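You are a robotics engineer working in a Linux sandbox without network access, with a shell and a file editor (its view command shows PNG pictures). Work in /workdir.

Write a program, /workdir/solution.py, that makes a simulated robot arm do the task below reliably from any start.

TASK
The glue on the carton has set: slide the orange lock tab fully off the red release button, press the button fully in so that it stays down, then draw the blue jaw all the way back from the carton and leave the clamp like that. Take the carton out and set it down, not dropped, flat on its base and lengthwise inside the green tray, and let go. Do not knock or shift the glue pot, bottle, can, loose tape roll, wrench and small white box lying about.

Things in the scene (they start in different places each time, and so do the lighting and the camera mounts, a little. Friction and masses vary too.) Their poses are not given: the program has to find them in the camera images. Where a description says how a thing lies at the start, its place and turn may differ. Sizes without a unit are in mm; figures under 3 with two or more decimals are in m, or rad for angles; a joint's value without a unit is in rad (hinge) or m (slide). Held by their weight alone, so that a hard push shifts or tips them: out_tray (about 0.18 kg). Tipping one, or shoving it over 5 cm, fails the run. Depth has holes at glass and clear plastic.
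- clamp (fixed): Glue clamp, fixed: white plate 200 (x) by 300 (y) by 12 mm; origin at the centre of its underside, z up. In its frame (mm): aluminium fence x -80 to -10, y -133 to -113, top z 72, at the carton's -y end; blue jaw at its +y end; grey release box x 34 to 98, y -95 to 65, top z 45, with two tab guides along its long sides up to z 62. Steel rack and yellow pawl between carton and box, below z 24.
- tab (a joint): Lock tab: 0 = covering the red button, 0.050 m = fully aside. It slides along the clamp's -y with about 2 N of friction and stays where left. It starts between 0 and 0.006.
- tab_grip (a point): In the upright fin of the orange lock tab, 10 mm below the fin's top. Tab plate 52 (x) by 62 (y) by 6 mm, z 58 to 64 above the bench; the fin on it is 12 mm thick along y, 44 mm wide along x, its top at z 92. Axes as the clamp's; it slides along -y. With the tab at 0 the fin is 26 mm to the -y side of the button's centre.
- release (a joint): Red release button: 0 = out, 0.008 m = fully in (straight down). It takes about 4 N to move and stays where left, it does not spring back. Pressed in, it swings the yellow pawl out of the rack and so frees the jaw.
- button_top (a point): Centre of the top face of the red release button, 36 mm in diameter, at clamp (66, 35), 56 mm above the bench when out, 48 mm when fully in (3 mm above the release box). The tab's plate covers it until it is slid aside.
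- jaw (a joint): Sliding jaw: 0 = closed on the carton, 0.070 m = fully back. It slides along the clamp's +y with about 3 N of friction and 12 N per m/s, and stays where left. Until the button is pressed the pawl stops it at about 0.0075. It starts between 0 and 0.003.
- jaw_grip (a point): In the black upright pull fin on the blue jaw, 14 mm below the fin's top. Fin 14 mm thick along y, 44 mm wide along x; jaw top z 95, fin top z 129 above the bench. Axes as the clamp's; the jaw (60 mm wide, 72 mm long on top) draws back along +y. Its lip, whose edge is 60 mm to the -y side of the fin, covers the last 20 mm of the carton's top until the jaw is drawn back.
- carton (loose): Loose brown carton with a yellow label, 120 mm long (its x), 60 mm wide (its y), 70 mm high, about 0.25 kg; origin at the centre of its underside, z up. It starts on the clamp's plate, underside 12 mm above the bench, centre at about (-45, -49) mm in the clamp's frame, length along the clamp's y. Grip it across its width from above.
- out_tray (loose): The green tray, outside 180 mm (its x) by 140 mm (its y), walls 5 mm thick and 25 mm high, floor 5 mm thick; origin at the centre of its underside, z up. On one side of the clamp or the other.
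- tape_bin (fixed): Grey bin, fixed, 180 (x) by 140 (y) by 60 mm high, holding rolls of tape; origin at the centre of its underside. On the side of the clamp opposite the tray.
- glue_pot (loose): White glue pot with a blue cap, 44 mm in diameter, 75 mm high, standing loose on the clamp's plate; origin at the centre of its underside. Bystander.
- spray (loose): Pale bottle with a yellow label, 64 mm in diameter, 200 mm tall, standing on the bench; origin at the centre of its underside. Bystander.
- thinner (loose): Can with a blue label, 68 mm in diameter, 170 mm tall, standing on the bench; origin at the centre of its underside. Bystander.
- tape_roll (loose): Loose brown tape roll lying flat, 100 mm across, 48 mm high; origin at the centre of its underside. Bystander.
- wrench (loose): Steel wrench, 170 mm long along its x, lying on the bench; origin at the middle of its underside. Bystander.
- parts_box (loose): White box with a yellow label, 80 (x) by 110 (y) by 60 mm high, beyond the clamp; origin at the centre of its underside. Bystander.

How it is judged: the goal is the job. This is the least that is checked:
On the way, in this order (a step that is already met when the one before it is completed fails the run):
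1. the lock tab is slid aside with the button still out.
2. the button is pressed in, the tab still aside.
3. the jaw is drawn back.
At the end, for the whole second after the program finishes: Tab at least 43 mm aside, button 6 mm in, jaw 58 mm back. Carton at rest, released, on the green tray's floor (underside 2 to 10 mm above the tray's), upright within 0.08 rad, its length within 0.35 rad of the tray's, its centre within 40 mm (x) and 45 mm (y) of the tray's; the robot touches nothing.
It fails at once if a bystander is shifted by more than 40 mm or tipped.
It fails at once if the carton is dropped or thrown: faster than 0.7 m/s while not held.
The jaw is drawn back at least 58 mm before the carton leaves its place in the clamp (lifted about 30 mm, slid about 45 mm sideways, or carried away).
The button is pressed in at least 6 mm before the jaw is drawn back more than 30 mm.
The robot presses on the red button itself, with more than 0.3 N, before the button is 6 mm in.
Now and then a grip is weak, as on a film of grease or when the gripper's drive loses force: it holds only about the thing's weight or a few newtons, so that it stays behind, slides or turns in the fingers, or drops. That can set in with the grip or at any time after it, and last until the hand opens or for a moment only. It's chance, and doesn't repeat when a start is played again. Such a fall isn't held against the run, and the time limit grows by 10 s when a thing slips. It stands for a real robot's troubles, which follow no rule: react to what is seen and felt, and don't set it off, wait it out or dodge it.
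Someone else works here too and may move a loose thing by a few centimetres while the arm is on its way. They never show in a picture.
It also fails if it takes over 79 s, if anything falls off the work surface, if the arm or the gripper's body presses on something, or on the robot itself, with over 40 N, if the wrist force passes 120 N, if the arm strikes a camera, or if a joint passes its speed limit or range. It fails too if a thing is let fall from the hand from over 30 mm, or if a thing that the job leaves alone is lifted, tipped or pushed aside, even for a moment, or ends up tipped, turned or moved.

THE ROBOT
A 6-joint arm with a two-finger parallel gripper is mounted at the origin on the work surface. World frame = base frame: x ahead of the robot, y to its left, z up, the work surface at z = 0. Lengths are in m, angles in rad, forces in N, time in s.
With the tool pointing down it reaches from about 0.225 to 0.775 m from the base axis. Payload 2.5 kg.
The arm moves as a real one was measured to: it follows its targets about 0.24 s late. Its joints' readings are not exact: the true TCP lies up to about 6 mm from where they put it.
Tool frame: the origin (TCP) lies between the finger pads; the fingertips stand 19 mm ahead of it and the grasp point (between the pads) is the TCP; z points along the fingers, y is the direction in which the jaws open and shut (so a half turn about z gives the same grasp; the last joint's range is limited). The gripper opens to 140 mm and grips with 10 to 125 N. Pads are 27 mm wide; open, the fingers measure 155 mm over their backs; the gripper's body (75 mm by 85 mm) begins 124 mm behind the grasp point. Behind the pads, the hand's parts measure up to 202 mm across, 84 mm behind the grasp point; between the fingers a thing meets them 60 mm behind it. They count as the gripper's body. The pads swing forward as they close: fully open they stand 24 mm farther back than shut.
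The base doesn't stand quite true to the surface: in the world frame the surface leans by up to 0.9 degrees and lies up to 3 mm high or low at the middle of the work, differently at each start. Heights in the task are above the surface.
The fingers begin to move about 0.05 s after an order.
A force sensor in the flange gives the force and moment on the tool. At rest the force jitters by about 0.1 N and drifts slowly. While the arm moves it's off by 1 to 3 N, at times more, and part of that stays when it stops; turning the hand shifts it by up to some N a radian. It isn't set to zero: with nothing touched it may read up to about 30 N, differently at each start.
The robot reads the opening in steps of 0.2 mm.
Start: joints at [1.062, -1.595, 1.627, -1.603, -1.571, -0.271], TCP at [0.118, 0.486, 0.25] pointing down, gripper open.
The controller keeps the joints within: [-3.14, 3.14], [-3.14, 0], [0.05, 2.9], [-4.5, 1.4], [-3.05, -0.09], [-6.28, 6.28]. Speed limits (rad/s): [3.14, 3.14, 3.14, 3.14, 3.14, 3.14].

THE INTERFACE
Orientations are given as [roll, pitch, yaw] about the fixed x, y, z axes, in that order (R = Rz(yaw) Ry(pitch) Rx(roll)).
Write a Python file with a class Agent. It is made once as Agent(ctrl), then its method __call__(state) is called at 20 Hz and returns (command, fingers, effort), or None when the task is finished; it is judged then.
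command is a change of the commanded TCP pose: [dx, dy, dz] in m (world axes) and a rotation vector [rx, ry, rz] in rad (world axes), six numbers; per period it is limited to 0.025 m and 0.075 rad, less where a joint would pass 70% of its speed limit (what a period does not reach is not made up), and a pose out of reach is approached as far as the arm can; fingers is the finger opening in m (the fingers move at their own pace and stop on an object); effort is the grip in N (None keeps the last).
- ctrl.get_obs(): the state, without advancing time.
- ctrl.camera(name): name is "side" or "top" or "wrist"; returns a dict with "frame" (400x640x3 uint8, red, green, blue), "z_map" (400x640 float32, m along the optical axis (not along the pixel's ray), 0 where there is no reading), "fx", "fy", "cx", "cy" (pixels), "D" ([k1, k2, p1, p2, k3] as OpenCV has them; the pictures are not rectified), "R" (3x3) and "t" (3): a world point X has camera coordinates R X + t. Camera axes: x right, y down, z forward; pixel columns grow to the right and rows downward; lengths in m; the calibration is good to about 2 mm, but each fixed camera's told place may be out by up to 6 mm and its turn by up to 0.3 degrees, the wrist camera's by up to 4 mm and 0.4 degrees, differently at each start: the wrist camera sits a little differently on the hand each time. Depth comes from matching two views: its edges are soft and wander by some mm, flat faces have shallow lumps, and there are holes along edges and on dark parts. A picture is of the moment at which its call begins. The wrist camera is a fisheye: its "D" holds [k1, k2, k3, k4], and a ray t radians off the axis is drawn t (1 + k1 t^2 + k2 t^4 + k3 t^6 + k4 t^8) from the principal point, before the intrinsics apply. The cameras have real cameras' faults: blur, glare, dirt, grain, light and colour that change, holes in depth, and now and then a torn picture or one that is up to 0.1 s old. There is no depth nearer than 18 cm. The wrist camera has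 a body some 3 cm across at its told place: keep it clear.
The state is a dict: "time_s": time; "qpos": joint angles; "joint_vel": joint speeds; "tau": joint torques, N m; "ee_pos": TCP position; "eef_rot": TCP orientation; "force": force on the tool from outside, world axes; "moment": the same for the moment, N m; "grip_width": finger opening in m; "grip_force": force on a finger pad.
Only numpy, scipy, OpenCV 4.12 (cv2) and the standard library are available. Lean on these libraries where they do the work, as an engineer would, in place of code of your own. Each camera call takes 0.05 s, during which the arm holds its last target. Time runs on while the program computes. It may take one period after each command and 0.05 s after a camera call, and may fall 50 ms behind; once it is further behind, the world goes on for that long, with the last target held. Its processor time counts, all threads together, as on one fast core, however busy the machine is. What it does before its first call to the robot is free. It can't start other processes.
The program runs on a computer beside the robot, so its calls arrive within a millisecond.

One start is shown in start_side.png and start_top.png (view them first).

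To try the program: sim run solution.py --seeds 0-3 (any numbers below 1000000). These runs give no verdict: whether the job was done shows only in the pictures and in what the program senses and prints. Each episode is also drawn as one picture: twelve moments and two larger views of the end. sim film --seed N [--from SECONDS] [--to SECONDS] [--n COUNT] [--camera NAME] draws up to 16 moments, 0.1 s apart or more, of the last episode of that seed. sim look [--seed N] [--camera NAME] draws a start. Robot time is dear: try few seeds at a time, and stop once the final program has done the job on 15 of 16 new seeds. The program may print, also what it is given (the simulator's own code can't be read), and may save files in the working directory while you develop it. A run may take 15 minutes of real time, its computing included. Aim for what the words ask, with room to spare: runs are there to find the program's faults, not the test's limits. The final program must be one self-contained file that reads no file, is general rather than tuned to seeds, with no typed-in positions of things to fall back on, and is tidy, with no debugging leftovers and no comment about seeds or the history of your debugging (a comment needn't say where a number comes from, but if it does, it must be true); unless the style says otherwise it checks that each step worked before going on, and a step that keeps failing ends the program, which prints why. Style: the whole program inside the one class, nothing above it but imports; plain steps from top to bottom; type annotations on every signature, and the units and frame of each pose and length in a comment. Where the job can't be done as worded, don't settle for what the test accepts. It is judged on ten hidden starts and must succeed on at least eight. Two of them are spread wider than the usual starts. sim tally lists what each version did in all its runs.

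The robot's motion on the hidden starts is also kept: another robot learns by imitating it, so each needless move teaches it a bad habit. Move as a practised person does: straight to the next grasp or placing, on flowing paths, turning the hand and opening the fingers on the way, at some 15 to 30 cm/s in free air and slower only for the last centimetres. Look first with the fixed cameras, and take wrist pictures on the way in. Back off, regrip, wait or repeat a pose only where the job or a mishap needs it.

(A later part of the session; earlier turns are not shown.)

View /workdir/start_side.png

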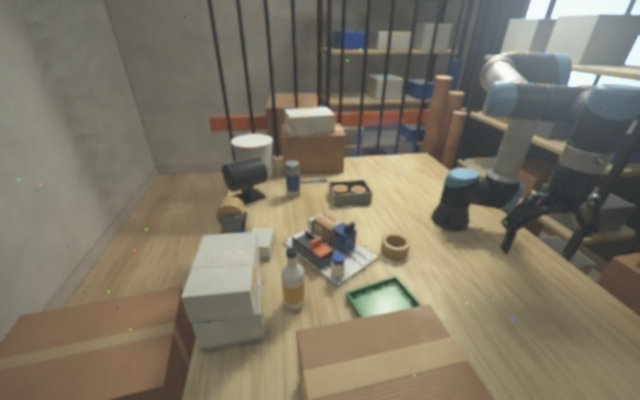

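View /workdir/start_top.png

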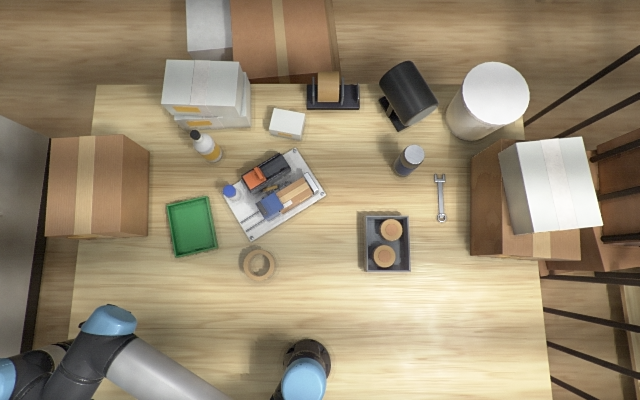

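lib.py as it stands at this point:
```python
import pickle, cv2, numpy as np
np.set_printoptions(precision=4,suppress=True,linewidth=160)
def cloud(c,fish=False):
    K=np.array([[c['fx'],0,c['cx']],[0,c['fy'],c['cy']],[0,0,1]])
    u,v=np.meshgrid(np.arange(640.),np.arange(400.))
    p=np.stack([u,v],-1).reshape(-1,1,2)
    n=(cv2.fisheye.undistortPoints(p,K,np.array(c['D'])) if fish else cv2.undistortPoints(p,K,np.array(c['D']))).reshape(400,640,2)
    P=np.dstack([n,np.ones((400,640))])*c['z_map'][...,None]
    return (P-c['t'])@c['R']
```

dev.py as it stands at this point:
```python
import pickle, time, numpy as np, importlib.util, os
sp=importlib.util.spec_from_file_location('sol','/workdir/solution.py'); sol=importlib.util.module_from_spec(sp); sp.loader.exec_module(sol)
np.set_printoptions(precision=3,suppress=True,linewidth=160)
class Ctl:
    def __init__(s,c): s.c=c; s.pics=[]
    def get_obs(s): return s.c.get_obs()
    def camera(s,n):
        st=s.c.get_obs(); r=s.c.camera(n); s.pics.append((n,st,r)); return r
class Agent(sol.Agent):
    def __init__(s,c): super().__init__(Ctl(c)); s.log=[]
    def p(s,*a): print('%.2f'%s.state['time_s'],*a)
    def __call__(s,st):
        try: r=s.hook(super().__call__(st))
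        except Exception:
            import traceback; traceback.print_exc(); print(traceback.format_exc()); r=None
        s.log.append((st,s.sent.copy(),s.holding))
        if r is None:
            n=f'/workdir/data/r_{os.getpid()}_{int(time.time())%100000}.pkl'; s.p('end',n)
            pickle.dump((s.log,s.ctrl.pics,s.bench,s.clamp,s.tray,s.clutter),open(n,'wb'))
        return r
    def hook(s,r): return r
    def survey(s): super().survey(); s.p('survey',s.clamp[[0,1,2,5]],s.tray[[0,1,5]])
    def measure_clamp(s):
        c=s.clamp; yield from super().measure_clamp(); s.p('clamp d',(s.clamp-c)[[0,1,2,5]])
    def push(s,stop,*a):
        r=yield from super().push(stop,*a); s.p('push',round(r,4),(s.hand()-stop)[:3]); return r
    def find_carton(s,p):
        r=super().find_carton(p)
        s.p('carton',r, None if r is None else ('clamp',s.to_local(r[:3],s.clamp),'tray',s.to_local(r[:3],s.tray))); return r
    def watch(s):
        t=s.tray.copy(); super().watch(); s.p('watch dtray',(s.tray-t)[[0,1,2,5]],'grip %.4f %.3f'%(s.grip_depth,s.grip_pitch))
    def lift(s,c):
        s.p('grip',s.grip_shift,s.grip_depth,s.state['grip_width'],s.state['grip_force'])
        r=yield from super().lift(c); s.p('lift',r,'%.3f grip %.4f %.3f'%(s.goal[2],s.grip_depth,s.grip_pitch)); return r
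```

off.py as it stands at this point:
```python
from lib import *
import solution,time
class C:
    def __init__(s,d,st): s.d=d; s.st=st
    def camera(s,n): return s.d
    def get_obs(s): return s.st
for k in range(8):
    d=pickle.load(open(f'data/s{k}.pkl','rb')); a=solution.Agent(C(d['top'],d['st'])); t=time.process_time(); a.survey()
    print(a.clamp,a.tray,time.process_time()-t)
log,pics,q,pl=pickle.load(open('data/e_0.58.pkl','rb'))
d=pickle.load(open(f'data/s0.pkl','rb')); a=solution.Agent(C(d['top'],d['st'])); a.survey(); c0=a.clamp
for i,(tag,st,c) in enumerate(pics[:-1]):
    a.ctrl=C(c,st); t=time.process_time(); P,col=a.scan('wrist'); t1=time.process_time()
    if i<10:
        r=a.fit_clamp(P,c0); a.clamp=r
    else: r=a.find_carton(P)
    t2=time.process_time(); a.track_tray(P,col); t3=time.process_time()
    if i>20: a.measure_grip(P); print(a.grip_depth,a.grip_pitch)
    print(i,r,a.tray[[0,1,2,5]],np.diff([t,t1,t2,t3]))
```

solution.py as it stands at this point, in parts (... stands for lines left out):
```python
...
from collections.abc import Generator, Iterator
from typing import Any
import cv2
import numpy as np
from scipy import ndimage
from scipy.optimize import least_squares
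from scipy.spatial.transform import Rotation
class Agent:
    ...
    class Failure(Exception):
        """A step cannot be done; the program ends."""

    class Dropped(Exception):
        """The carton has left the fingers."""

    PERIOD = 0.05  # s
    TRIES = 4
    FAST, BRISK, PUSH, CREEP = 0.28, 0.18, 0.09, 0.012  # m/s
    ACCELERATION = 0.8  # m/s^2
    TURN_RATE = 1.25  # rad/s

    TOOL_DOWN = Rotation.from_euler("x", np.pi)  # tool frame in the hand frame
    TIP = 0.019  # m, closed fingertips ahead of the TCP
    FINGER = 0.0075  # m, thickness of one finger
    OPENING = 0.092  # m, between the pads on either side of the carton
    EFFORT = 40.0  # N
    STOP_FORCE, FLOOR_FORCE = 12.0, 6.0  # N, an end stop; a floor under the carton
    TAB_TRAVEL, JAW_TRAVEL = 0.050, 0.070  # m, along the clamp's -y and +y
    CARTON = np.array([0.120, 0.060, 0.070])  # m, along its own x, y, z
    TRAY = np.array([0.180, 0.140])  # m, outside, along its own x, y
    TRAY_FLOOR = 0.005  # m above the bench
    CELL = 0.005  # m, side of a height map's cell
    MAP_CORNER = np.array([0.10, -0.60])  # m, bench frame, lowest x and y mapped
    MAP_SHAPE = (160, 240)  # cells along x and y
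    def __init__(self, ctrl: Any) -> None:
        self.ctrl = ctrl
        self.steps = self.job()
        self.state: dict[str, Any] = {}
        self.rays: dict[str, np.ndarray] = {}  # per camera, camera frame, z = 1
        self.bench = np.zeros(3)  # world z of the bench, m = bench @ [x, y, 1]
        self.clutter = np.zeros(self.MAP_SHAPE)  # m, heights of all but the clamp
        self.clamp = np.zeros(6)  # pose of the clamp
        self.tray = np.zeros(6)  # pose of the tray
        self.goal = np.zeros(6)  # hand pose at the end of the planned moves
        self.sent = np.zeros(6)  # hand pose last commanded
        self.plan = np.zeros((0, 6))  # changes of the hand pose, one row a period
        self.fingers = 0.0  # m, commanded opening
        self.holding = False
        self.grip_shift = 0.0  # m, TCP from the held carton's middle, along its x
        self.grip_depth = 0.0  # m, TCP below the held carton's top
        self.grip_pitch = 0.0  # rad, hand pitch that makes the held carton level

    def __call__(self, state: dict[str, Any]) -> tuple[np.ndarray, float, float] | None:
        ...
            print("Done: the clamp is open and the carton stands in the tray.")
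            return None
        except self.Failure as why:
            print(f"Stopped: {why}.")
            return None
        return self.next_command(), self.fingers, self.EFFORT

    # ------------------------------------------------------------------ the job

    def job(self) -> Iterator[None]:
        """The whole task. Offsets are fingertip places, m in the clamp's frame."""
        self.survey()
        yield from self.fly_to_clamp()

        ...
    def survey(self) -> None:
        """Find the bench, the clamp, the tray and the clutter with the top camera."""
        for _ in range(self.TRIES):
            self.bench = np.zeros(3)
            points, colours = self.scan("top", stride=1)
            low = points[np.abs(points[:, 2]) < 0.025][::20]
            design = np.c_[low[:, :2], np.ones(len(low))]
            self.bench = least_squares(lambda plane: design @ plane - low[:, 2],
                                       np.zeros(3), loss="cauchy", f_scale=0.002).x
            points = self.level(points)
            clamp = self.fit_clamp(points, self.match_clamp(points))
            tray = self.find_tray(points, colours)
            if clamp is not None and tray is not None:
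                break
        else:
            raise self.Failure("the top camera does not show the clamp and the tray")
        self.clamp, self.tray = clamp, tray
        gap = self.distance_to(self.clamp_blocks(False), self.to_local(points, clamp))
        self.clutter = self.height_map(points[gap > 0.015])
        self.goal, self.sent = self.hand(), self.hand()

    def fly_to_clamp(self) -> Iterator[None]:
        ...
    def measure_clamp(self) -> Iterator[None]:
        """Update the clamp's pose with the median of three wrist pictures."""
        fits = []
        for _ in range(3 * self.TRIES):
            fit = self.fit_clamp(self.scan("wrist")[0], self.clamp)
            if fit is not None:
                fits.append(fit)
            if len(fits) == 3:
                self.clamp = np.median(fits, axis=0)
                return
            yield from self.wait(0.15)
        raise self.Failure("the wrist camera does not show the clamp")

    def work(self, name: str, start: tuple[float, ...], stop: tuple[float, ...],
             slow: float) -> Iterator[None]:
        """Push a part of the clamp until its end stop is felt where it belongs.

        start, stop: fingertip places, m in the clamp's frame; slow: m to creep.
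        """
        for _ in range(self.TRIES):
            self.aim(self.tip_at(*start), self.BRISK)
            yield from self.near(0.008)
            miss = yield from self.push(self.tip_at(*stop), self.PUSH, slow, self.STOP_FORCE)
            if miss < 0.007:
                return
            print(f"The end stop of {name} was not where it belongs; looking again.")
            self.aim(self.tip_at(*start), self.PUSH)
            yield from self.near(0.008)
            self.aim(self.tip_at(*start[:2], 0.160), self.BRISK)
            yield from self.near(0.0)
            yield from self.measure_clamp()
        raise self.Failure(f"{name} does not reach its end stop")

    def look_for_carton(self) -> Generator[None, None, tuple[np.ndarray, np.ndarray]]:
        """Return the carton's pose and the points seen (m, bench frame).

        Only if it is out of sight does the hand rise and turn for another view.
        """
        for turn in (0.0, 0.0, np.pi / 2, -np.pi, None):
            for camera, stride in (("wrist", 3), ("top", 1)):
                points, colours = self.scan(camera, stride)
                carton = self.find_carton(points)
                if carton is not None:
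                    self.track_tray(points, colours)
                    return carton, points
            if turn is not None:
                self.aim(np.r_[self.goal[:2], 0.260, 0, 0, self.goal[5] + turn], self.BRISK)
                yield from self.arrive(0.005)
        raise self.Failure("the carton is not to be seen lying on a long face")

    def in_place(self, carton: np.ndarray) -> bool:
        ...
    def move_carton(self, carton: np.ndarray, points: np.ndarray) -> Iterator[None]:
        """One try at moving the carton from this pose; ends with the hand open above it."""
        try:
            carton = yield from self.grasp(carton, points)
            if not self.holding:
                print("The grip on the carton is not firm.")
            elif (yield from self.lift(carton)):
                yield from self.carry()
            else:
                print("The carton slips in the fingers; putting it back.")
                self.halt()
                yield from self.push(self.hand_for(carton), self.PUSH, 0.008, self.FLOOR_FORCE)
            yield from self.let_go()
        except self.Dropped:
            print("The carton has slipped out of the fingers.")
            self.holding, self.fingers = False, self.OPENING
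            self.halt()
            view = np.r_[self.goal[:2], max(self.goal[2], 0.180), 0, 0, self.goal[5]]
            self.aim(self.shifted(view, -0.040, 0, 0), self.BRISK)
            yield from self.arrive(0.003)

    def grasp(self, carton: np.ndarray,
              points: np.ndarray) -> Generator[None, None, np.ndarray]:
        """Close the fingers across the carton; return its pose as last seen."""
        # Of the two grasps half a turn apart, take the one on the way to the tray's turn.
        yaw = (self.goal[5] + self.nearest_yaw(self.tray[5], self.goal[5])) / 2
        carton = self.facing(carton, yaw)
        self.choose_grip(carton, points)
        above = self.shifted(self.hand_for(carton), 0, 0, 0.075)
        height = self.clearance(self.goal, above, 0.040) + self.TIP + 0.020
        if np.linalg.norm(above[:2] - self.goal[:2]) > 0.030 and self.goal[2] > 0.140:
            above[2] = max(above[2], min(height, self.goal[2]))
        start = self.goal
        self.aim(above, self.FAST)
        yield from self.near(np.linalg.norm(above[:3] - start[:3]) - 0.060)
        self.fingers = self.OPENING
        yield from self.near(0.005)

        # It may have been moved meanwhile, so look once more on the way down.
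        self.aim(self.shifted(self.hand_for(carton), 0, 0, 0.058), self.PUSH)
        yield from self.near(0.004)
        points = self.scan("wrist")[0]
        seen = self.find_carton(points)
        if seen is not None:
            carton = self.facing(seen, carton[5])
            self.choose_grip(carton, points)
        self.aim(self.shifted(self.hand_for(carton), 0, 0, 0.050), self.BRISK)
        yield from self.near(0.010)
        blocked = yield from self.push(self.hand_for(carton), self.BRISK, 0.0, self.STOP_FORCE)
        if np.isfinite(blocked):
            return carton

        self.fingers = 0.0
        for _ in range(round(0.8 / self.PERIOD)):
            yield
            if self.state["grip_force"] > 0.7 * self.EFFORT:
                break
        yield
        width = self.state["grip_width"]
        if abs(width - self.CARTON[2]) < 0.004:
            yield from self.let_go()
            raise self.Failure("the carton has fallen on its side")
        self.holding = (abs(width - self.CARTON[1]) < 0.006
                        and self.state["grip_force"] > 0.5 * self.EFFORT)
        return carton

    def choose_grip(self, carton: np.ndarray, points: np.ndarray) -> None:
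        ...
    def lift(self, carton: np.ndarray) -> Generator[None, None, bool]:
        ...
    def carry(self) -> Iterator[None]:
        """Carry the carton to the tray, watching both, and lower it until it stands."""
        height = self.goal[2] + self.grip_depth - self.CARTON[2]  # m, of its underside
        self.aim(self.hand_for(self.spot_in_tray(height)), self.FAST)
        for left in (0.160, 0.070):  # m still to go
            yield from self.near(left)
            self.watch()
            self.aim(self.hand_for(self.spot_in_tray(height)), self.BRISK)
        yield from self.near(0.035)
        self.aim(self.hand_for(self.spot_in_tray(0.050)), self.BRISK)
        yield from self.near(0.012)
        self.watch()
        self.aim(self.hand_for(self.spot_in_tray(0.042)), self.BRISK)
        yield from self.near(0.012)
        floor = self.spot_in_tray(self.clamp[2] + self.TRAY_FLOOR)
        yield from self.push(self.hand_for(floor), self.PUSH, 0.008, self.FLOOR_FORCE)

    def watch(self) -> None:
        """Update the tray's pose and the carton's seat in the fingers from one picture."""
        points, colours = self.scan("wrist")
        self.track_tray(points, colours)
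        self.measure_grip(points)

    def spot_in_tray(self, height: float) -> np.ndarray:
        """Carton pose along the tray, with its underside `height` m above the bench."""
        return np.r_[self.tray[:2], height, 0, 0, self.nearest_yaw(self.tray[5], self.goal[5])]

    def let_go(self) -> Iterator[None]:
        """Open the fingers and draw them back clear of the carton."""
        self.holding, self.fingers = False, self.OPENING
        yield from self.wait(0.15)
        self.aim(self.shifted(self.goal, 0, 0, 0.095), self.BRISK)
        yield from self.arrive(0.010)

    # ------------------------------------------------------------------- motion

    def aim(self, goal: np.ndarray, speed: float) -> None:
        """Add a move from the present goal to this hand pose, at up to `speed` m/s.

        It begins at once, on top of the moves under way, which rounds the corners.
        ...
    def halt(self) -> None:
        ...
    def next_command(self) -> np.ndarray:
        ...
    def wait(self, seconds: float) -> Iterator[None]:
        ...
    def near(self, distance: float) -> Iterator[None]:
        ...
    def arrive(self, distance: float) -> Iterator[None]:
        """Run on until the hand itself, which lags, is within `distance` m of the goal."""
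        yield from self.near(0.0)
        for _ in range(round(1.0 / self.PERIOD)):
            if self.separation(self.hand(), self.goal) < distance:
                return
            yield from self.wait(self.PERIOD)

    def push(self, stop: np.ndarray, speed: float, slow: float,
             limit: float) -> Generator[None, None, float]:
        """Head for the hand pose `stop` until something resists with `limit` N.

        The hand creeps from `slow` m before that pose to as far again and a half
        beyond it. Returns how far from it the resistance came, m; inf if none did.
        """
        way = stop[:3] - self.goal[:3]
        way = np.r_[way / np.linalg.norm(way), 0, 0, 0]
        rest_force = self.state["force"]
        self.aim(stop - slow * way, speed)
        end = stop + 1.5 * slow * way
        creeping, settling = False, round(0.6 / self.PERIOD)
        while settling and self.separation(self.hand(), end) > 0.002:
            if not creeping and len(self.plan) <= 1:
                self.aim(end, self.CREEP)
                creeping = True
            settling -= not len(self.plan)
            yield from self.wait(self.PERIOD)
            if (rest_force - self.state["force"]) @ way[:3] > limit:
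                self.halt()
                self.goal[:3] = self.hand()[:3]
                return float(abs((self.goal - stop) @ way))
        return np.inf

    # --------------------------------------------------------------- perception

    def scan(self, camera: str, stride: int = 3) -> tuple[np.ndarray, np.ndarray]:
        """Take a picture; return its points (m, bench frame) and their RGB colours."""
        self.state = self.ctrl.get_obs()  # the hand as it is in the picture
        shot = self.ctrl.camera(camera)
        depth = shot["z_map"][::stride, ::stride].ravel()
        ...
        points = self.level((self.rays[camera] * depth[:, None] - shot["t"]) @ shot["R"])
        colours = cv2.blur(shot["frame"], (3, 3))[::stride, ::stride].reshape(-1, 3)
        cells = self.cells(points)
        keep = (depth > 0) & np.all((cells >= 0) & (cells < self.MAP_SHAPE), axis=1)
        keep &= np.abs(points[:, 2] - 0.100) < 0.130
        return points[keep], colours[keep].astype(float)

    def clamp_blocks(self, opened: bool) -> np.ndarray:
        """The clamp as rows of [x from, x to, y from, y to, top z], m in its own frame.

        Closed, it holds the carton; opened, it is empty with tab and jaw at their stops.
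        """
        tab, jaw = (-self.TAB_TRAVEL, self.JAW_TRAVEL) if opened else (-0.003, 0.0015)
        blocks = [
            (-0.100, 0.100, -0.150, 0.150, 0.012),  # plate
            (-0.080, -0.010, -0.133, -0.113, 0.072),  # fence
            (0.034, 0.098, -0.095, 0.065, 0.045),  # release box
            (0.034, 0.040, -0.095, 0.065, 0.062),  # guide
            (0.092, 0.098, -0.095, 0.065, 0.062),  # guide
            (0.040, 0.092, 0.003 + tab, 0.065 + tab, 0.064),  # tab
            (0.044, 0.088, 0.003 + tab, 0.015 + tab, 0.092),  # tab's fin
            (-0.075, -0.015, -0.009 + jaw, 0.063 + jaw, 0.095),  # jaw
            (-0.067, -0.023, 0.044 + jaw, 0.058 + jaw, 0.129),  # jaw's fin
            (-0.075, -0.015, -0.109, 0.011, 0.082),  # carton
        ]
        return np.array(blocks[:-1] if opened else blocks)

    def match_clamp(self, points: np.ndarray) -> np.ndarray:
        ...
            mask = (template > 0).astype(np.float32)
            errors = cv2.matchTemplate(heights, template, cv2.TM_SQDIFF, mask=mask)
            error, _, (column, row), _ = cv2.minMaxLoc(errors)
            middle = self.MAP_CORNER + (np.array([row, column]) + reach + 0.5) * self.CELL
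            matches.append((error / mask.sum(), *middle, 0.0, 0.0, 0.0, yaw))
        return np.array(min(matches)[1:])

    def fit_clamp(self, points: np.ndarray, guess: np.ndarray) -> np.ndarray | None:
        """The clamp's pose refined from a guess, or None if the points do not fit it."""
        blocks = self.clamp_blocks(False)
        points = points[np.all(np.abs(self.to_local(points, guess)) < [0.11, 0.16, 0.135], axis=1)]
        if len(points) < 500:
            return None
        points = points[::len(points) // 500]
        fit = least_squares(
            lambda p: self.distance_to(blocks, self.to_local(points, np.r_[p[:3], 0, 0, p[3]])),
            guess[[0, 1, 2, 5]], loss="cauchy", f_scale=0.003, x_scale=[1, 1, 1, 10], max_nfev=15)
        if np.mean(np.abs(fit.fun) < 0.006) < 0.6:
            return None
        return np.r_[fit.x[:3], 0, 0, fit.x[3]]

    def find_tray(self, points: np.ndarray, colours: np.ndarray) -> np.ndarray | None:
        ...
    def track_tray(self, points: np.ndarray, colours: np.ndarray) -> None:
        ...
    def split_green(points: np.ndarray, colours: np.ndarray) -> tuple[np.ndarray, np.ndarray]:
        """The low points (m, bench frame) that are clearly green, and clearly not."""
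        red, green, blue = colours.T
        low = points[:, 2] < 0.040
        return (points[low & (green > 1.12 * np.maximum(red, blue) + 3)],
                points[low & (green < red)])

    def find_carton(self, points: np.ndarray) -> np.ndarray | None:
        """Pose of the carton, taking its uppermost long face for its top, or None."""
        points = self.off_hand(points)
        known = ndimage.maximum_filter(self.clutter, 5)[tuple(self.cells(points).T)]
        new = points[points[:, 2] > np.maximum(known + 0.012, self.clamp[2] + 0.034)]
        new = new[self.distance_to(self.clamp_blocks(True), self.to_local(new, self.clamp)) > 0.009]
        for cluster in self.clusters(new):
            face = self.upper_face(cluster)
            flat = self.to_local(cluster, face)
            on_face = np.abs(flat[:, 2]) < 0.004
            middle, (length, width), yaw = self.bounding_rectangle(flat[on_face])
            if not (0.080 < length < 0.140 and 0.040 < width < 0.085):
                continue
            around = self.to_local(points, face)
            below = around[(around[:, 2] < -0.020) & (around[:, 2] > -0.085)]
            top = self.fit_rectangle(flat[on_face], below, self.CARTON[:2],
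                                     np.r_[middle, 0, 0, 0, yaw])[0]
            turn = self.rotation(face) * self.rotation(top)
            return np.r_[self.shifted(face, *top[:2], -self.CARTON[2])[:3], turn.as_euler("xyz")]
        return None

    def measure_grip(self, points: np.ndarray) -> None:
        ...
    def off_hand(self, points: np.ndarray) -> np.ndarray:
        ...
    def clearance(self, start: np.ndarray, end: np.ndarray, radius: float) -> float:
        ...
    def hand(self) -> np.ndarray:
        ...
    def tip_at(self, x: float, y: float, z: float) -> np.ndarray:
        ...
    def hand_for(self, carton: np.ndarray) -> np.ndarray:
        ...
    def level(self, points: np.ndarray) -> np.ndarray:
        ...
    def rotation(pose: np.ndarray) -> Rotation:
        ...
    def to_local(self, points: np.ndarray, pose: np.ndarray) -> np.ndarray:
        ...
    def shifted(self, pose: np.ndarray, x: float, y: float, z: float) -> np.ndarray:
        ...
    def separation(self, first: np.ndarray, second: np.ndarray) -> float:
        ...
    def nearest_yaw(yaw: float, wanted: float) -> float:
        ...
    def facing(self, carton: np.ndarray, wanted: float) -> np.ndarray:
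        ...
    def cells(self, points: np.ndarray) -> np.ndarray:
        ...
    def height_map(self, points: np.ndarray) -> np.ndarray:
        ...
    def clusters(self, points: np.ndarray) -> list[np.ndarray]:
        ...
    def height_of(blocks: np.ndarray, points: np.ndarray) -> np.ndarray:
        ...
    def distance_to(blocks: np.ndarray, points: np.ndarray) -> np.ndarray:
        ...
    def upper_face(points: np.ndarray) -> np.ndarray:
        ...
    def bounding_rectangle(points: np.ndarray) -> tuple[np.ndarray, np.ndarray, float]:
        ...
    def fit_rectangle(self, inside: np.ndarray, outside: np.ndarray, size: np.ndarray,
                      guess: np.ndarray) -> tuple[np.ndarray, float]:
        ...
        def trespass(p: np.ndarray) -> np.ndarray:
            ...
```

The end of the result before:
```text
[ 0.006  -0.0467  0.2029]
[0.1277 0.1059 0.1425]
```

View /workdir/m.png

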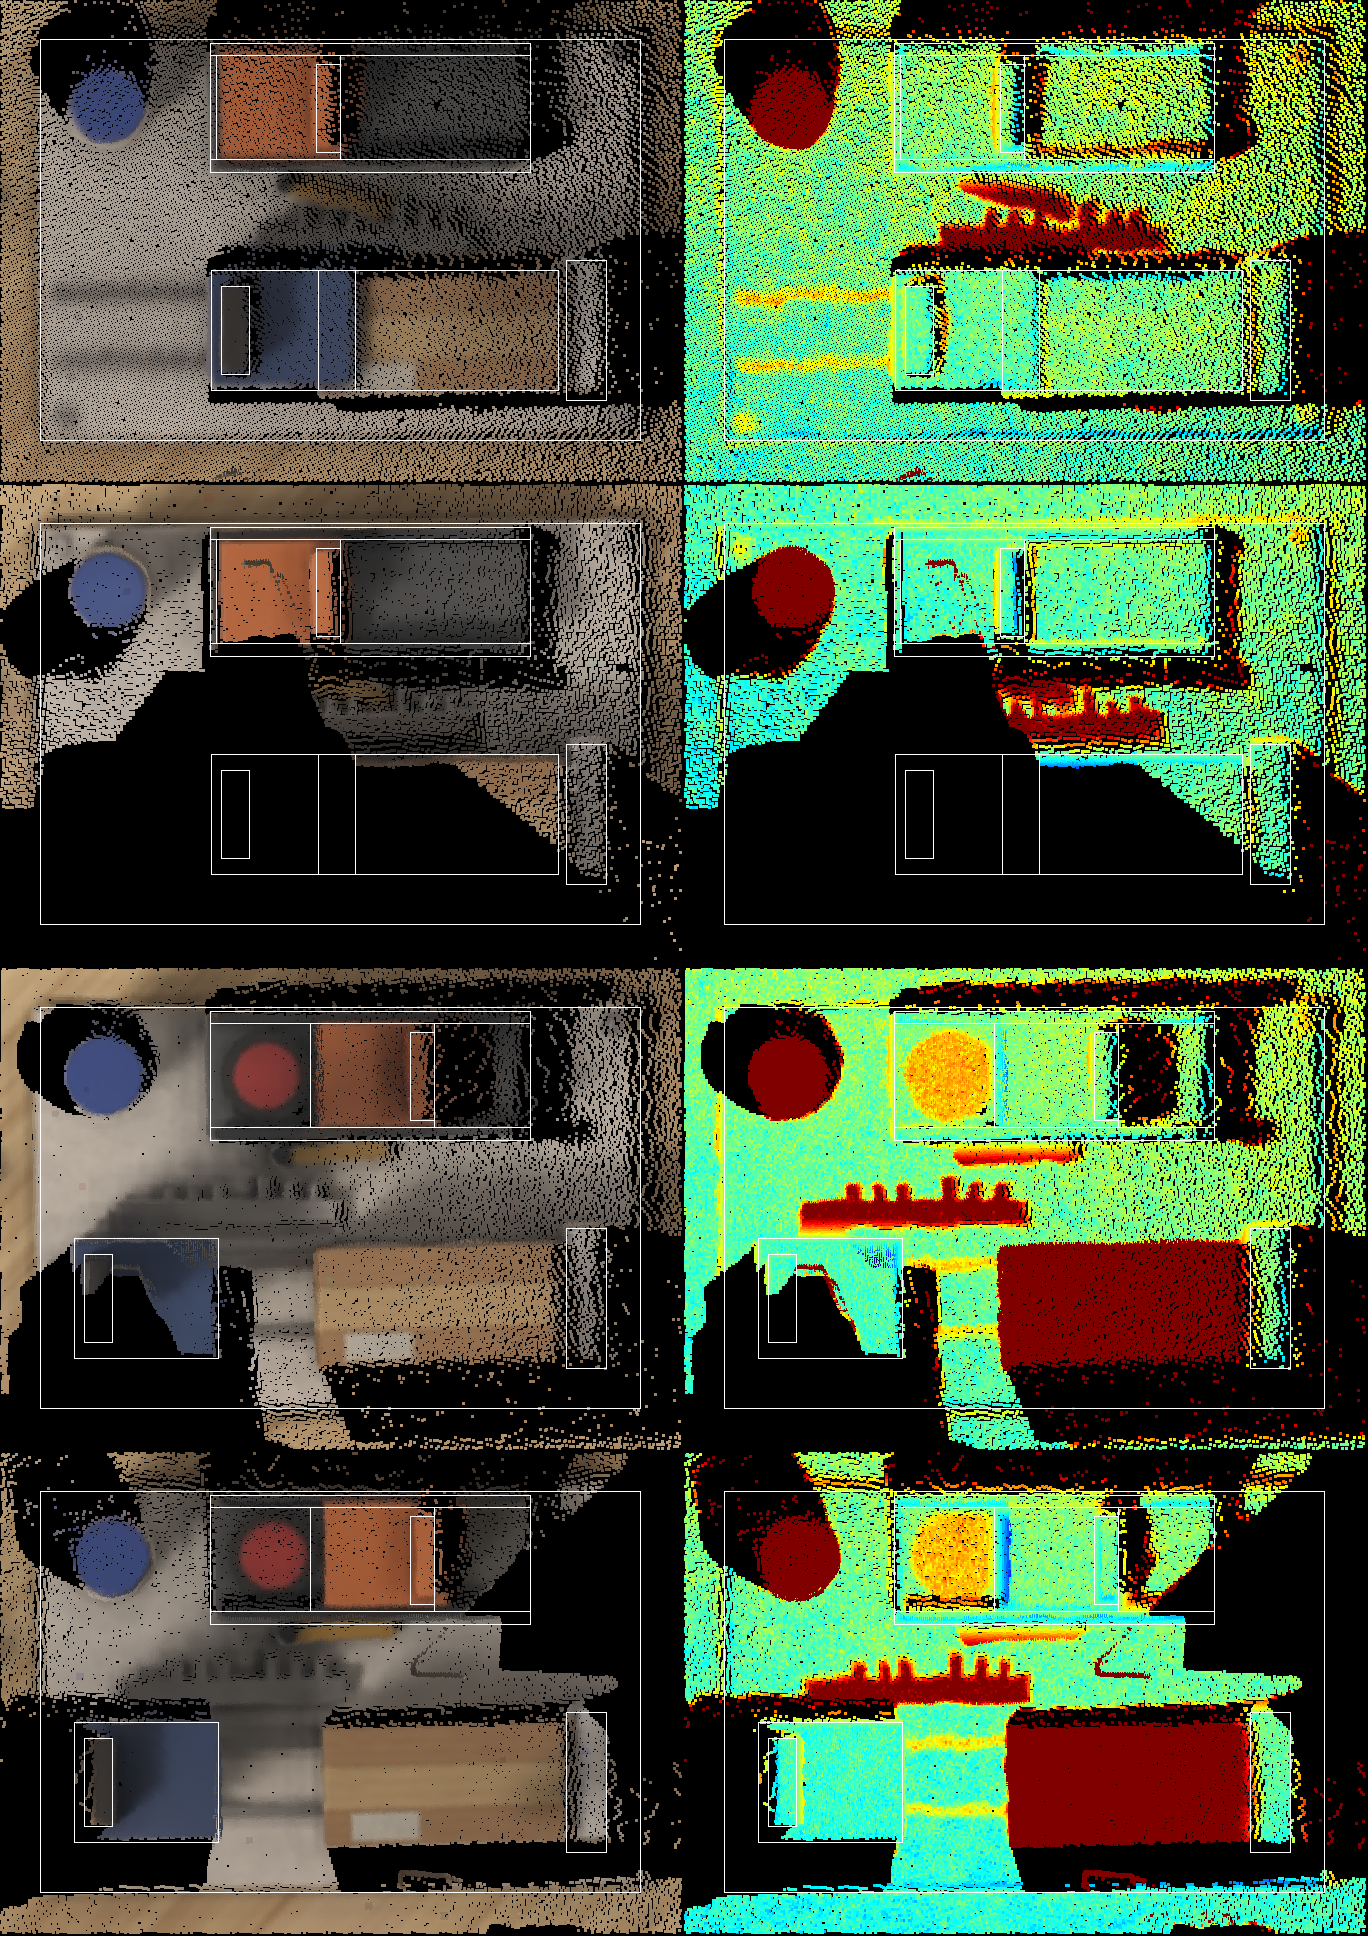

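```bash
cd /workdir; python3 - <<'E'
s=open('solution.py').read()
def rep(a,b):
    global s
    assert s.count(a)==1,(s.count(a),a); s=s.replace(a,b)
def between(a,b,new):
    global s
    i=s.index(a); j=s.index(b,i); s=s[:i]+new+s[j:]
rep("0.28, 0.18, 0.09, 0.012","0.28, 0.18, 0.10, 0.012")
rep('''            clamp = self.fit_clamp(points, self.match_clamp(points))
            tray = self.find_tray(points, colours)''','''            clamp = self.fit_clamp(points, self.match_clamp(points), with_yaw=True)
            tray = self.find_tray(points, green)''')
rep('points, colours = self.scan("top", stride=1)','points, green = self.scan("top")')
rep('''        """Update the clamp's pose with the median of three wrist pictures."""''','''        """Update the clamp's place with the median of three wrist pictures.

        The hand hides half of the clamp, so its yaw stays as the top camera saw it.
        """''')
rep('self.fit_clamp(self.scan("wrist")[0], self.clamp)','self.fit_clamp(self.scan("wrist")[0], self.clamp, with_yaw=False)')
rep('''            miss = yield from self.push(self.tip_at(*stop), self.PUSH, slow, self.STOP_FORCE)
            if miss < 0.007:''','''            early = yield from self.push(self.tip_at(*stop), self.PUSH, slow, self.STOP_FORCE)
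            if early is not None and early < 0.007:''')
rep('''            for camera, stride in (("wrist", 3), ("top", 1)):
                points, colours = self.scan(camera, stride)''','''            for camera in ("wrist", "top"):
                points, green = self.scan(camera)''')
rep('''                    self.track_tray(points, colours)
                    return''','''                    self.track_tray(points, green)
                    return''')
rep("self.push(self.hand_for(carton), self.PUSH, 0.008, self.FLOOR_FORCE)","self.push(self.hand_for(carton), self.BRISK, 0.010, self.FLOOR_FORCE)")
between('        above = self.shifted(self.hand_for(carton), 0, 0, 0.075)','        self.fingers = 0.0\n        for','''        above = self.shifted(self.hand_for(carton), 0, 0, 0.075)
        clear = self.clearance(self.goal, above, 0.060) + self.TIP + 0.020
        above[2] = max(above[2], min(clear, self.goal[2]))
        way = np.linalg.norm(above[:3] - self.goal[:3])
        self.aim(above, self.FAST)
        yield from self.near(way - 0.060)  # the fingers are clear of the jaw's fin
        self.fingers = self.OPENING
        yield from self.near(0.008)

        # It may have been moved meanwhile, so look once more on the way down.
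        self.aim(self.shifted(self.hand_for(carton), 0, 0, 0.052), self.BRISK)
        yield from self.near(0.008)
        points = self.scan("wrist")[0]
        seen = self.find_carton(points)
        if seen is not None:
            carton = self.facing(seen, carton[5])
            self.choose_grip(carton, points)
        self.aim(self.shifted(self.hand_for(carton), 0, 0, 0.052), self.BRISK)
        yield from self.near(0.010)
        blocked = yield from self.push(self.hand_for(carton), self.BRISK, 0.0, self.STOP_FORCE)
        if blocked is not None:
            return carton

''')
between('        self.aim(self.hand_for(self.spot_in_tray(height)), self.FAST)','    def watch(','''        yield from self.approach_tray(height, self.FAST, looks=(0.200, 0.090))
        yield from self.near(0.045)
        for _ in range(self.TRIES):
            yield from self.approach_tray(0.042, self.BRISK, looks=(0.050, 0.010))
            yield from self.near(0.012)
            floor = self.hand_for(self.spot_in_tray(self.clamp[2] + self.TRAY_FLOOR))
            early = yield from self.push(floor, self.PUSH, 0.008, self.FLOOR_FORCE)
            if early is None or early < 0.012:  # a weak grip passes on no floor force
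                return
            print("The carton met something above the tray's floor; looking again.")
        raise self.Failure("the carton does not go down into the tray")

''')
between('    def watch(','    def spot_in_tray','''    def approach_tray(self, height: float, speed: float,
                      looks: tuple[float, ...]) -> Iterator[None]:
        """Head over the tray with the carton's underside `height` m above the bench.

        With each of `looks` m still to go, correct for a moved tray or a slid carton.
        """
        self.aim(self.hand_for(self.spot_in_tray(height)), speed)
        for left in looks:
            yield from self.near(left)
            points, green = self.scan("wrist")
            self.track_tray(points, green)
            self.measure_grip(points)
            self.aim(self.hand_for(self.spot_in_tray(height)), self.PUSH)

''')
between('    def push(','    # ------------------------------------------------------------'+'--- perception','''    def push(self, stop: np.ndarray, speed: float, slow: float,
             limit: float) -> Generator[None, None, float | None]:
        """Head for the hand pose `stop` until something resists with `limit` N.

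        The hand creeps from `slow` m before that pose to twice as far beyond it.
        Returns how many m before it the resistance came, or None if none did.
        """
        way = stop[:3] - self.goal[:3]
        way = np.r_[way / np.linalg.norm(way), 0, 0, 0]
        rest_force = self.state["force"]
        self.aim(stop - slow * way, speed)
        end = stop + 2 * slow * way
        creeping, settling = False, round(0.6 / self.PERIOD)
        while settling and self.separation(self.hand(), end) > 0.003:
            if not creeping and len(self.plan) <= 1:
                self.aim(end, self.CREEP)
                creeping = True
            settling -= not len(self.plan)
            yield from self.wait(self.PERIOD)
            if (rest_force - self.state["force"]) @ way[:3] > limit:
                self.halt()
                self.goal[:3] = self.hand()[:3]
                return float((stop - self.goal) @ way)
        return None

''')
between('    def scan(','    def clamp_blocks','''    def scan(self, camera: str) -> tuple[np.ndarray, np.ndarray]:
        """Take a picture; return the points with depth and the green ones (m, bench frame).

        A green pixel without depth is taken to lie about as high as the tray's rim.
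        """
        self.state = self.ctrl.get_obs()  # the hand as it is in the picture
        shot = self.ctrl.camera(camera)
        stride = 3 if camera == "wrist" else 1
        if camera not in self.rays:
            rows, columns = np.indices(shot["z_map"].shape, float)[:, ::stride, ::stride]
            pixels = np.dstack([columns, rows]).reshape(-1, 1, 2)
            matrix = np.array([[shot["fx"], 0, shot["cx"]], [0, shot["fy"], shot["cy"]], [0, 0, 1]])
            lens = cv2.fisheye if camera == "wrist" else cv2
            flat = lens.undistortPoints(pixels, matrix, np.asarray(shot["D"], float))[:, 0]
            self.rays[camera] = np.c_[flat, np.ones(len(flat))]
        eye = self.level(-shot["t"] @ shot["R"])
        rays = self.level((self.rays[camera] - shot["t"]) @ shot["R"]) - eye
        depth = shot["z_map"][::stride, ::stride].ravel()
        to_rim = (self.clamp[2] + 0.022 - eye[2]) / np.minimum(rays[:, 2], -1e-3)
        points = eye + rays * np.where(depth > 0, depth, to_rim)[:, None]

        colours = cv2.medianBlur(shot["frame"], 3)[::stride, ::stride].reshape(-1, 3)
        red, green, blue = colours.T.astype(float)
        is_green = (green > 1.12 * np.maximum(red, blue) + 4) & (points[:, 2] < 0.040)
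        cells = self.cells(points)
        mapped = np.all((cells >= 0) & (cells < self.MAP_SHAPE), axis=1)
        mapped &= (points[:, 2] > -0.030) & (points[:, 2] < 0.230)
        return points[mapped & (depth > 0) & ~is_green], points[mapped & is_green]

''')
between('    def fit_clamp(','    def find_carton','''    def fit_clamp(self, points: np.ndarray, guess: np.ndarray,
                  with_yaw: bool) -> np.ndarray | None:
        """The clamp's pose refined from a guess, or None if the points do not fit it."""
        blocks = self.clamp_blocks(False)
        points = points[np.all(np.abs(self.to_local(points, guess)) < [0.11, 0.16, 0.135], axis=1)]
        if len(points) < 500:
            return None
        points = points[::1 + len(points) // 3000]
        axes = np.eye(6)[[0, 1, 2, 5] if with_yaw else [0, 1, 2]]
        fit = least_squares(
            lambda step: self.distance_to(blocks, self.to_local(points, guess + step @ axes)),
            np.zeros(len(axes)), loss="cauchy", f_scale=0.003, x_scale="jac", max_nfev=12)
        return guess + fit.x @ axes if np.mean(np.abs(fit.fun) < 0.006) > 0.6 else None

    def find_tray(self, points: np.ndarray, green: np.ndarray) -> np.ndarray | None:
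        """Pose of the tray around the largest patch of green points, or None."""
        patches = self.clusters(green)
        if not patches:
            return None
        middle, _, yaw = self.bounding_rectangle(patches[0])
        bench = points[points[:, 2] < 0.015]
        fits = [self.fit_rectangle(patches[0], bench, self.TRAY, np.r_[middle, 0, 0, 0, turn])
                for turn in (yaw, yaw + np.pi / 2)]
        return min(fits, key=lambda fit: fit[1])[0]

    def track_tray(self, points: np.ndarray, green: np.ndarray) -> None:
        """Follow the tray from its last pose, if enough of it is in the picture."""
        green = green[np.linalg.norm(green[:, :2] - self.tray[:2], axis=1) < 0.170]
        if len(green) > 120:
            bench = points[points[:, 2] < self.clamp[2] + 0.015]
            self.tray = self.fit_rectangle(green, bench, self.TRAY, self.tray)[0]
            self.tray[2] = np.percentile(green[:, 2], 10) - self.TRAY_FLOOR

''')
rep('''"""Take a picture; return the points with depth and the green ones (m, bench frame).''','''"""Take a picture; return its other points and its green ones (m, bench frame).''')
open('solution.py','w').write(s)
d=open('dev.py').read()
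d=d.replace("round(r,4)","r and round(r,4)")
i=d.index("    def watch"); j=d.index("    def lift")
d=d[:i]+'''    def track_tray(s,p,g):
        t=s.tray.copy(); super().track_tray(p,g); s.p('dtray',len(g),(s.tray-t)[[0,1,2,5]],'grip %.4f %.3f'%(s.grip_depth,s.grip_pitch))
'''+d[j:]
open('dev.py','w').write(d)
E
cat > off.py <<'E'
from lib import *
import solution,time,glob
class C:
    def __init__(s,d,st): s.d=d; s.st=st
    def camera(s,n): return s.d
    def get_obs(s): return s.st
for k in range(8):
  for nm in('top','top2'):
    d=pickle.load(open(f'data/s{k}.pkl','rb')); a=solution.Agent(C(d[nm],d['st'])); t=time.process_time(); a.survey()
    print(a.clamp[[0,1,2,5]],a.tray[[0,1,5]],time.process_time()-t)
for f in sorted(glob.glob('data/r_*')):
    log,pics,b,cl,tr,_=pickle.load(open(f,'rb')); print(f,'final tray',tr[[0,1,2,5]])
    a=solution.Agent(C(pics[0][2],pics[0][1])); a.survey(); c0=a.clamp; print(c0,a.tray)
    for i,(n,st,c) in enumerate(pics[1:]):
        a.ctrl=C(c,st); t=time.process_time(); P,g=a.scan(n); t1=time.process_time()
        if i<3: a.clamp=a.fit_clamp(P,c0,False); r=a.clamp-c0
        else: a.track_tray(P,g); r=a.tray
        print('  %.2f'%st['time_s'],len(g),r[[0,1,2,5]],np.diff([t,t1,time.process_time()]))
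E
OMP_NUM_THREADS=1 python3 off.py
```

```text
[ 0.5837 -0.1162 -0.0003 -0.8175] [0.5191 0.2812 2.9375] 0.38881908
[ 0.5839 -0.1167 -0.     -0.8067] [0.5191 0.2809 2.9522] 0.31269283999999997
[ 0.5348 -0.0282  0.0002 -0.2389] [0.4076 0.3479 0.2456] 0.32281421
[ 0.5348 -0.0278 -0.0003 -0.2339] [0.4067 0.3474 0.2361] 0.3251517290000001
[0.5521 0.0474 0.0005 0.0879] [0.4034 0.3321 3.1205] 0.3467325200000002
[0.5518 0.0467 0.0003 0.0739] [0.4032 0.3299 3.1001] 0.34328994
[0.4993 0.0488 0.0005 0.0013] [ 0.435  -0.2442  2.9362] 0.3249555100000001
[ 0.499   0.0491  0.0007 -0.0017] [ 0.4354 -0.2449  2.9426] 0.31085072999999985
[ 0.561   0.0371  0.0005 -0.1829] [ 0.427  -0.2622  0.1819] 0.3220341499999999
[ 0.5614  0.0371  0.0004 -0.1813] [ 0.427  -0.2618  0.1737] 0.33156944999999993
[ 0.6033 -0.0197 -0.0003  0.2896] [0.3648 0.2646 3.1416] 0.3265800999999997
[ 0.6037 -0.0207 -0.0009  0.2898] [0.3648 0.2649 3.1286] 0.3281776299999999
[ 0.5673  0.1271  0.0002 -0.0693] [ 0.4537 -0.402   0.2076] 0.35802548000000023
[ 0.5682  0.1281  0.0001 -0.0748] [ 0.4538 -0.4019  0.1972] 0.37965846999999986
[ 0.5049  0.1017 -0.0004 -0.1747] [0.4899 0.3779 0.0229] 0.35453053900000064
[ 0.5056  0.1027 -0.0003 -0.1644] [0.49   0.3779 0.0332] 0.34783922
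data/r_10154_19411.pkl final tray [ 0.3608  0.3722 -0.0031  3.1193]
[0.5606 0.0323 0.0001 0.     0.     0.295 ] [0.353  0.3505 0.     0.     0.     3.0999]
  3.16 646 [ 0.0041  0.0049 -0.0023  0.    ] [0.0046 0.0231]
  3.36 658 [ 0.0031  0.0053 -0.0023  0.    ] [0.0027 0.0238]
  3.56 681 [ 0.0029  0.0057 -0.0022  0.    ] [0.003  0.0222]
  10.86 1175 [ 0.3488  0.3551 -0.0063  3.1222] [0.0024 0.0063]
  12.66 0 [ 0.3488  0.3551 -0.0063  3.1222] [0.0023 0.    ]
  14.81 0 [ 0.3488  0.3551 -0.0063  3.1222] [0.0023 0.    ]
  16.01 239 [0.3518 0.3598 0.0149 3.1516] [0.0023 0.0039]
  16.41 541 [ 0.354   0.3608 -0.0034  3.1378] [0.0028 0.0042]
  17.21 960 [ 0.3634  0.3734 -0.0029  3.0952] [0.0027 0.0058]
  19.91 1222 [ 0.3604  0.3719 -0.003   3.1206] [0.0028 0.0054]
data/r_10155_19409.pkl final tray [ 0.4603 -0.4016  0.0055  0.216 ]
[ 0.5673  0.1271  0.0002  0.      0.     -0.0693] [ 0.4537 -0.402   0.      0.      0.      0.2076]
  3.07 311 [0.0042 0.0023 0.0061 0.    ] [0.0045 0.0192]
  3.27 321 [0.0047 0.0019 0.006  0.    ] [0.0025 0.0201]
  3.47 322 [0.0054 0.0026 0.0059 0.    ] [0.0029 0.0216]
  10.62 270 [ 0.4631 -0.397   0.0066  0.2205] [0.0025 0.0048]
  12.42 0 [ 0.4631 -0.397   0.0066  0.2205] [0.0024 0.    ]
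  14.17 0 [ 0.4631 -0.397   0.0066  0.2205] [0.0024 0.    ]
  15.62 140 [ 0.4596 -0.3956  0.0231  0.163 ] [0.0023 0.0048]
  16.02 673 [ 0.4611 -0.4023  0.0064  0.2144] [0.0025 0.0058]
  16.57 657 [ 0.4604 -0.4016  0.0058  0.2229] [0.0024 0.0051]
  19.07 1209 [ 0.4603 -0.4032  0.0056  0.2357] [0.0026 0.0057]
data/r_10156_19407.pkl final tray [0.4883 0.3796 0.0031 0.0656]
[ 0.5049  0.1017 -0.0004  0.      0.     -0.1747] [0.4899 0.3779 0.     0.     0.     0.0229]
  2.90 916 [0.0015 0.002  0.0031 0.    ] [0.0049 0.0244]
  3.10 931 [0.0016 0.0023 0.0034 0.    ] [0.0028 0.0294]
  3.30 976 [0.0022 0.0025 0.0035 0.    ] [0.0025 0.0208]
  10.30 1802 [0.4855 0.3811 0.0019 0.0506] [0.0025 0.0064]
  12.10 183 [0.4778 0.3765 0.0008 0.1025] [0.0028 0.0051]
  14.15 90 [0.4778 0.3765 0.0008 0.1025] [0.0026 0.0001]
  15.00 1537 [0.4847 0.3799 0.0004 0.0503] [0.0025 0.0079]
  15.35 1665 [0.4855 0.3792 0.0014 0.0542] [0.0025 0.0063]
  16.25 750 [0.4877 0.379  0.003  0.0703] [0.0028 0.0069]
  18.60 1263 [0.4871 0.3789 0.003  0.0669] [0.0025 0.0055]
data/r_10158_19420.pkl final tray [ 0.3761 -0.2902  0.0005  0.1952]
[ 0.6325 -0.0687  0.0006  0.      0.     -0.1272] [ 0.3987 -0.2747  0.      0.      0.      0.1676]
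  3.65 197 [-0.0007 -0.0032  0.0016  0.    ] [0.0044 0.0205]
  3.85 164 [-0.0014 -0.003   0.0016  0.    ] [0.0025 0.0206]
  4.05 153 [-0.0022 -0.0021  0.0016  0.    ] [0.0024 0.0255]
  13.20 605 [ 0.3996 -0.2814  0.0009  0.1928] [0.0025 0.0087]
  13.40 605 [ 0.3994 -0.282   0.0008  0.1752] [0.0028 0.0047]
  13.60 611 [ 0.3998 -0.2812  0.0008  0.1888] [0.0025 0.0086]
  15.80 648 [ 0.4005 -0.2783  0.0005  0.1861] [0.0026 0.0043]
  17.60 370 [ 0.385  -0.2784  0.0192  0.0412] [0.0024 0.006 ]
  19.35 549 [ 0.3986 -0.2688  0.0192  0.1295] [0.0025 0.0058]
  19.95 330 [ 0.3985 -0.2773  0.0192  0.1745] [0.0024 0.007 ]
  20.40 219 [ 0.3772 -0.2917  0.0192  0.1616] [0.0026 0.005 ]
  20.95 231 [ 0.3755 -0.2906  0.0021  0.1889] [0.0025 0.0057]
  22.70 963 [ 0.3746 -0.291   0.001   0.1632] [0.0025 0.0047]
  23.50 1123 [ 0.3746 -0.2915  0.0007  0.1756] [0.0024 0.0046]
  25.10 652 [ 0.3755 -0.2891  0.0023  0.1764] [0.0024 0.005 ]
  25.15 593 [ 0.3752 -0.2893  0.0022  0.1662] [0.0025 0.0053]
  25.20 518 [ 0.3755 -0.2888  0.0023  0.1783] [0.0026 0.0054]
  25.55 387 [ 0.375  -0.29    0.0039  0.1814] [0.0025 0.006 ]
  28.15 1203 [ 0.3763 -0.2915  0.0005  0.1887] [0.0028 0.0075]
```

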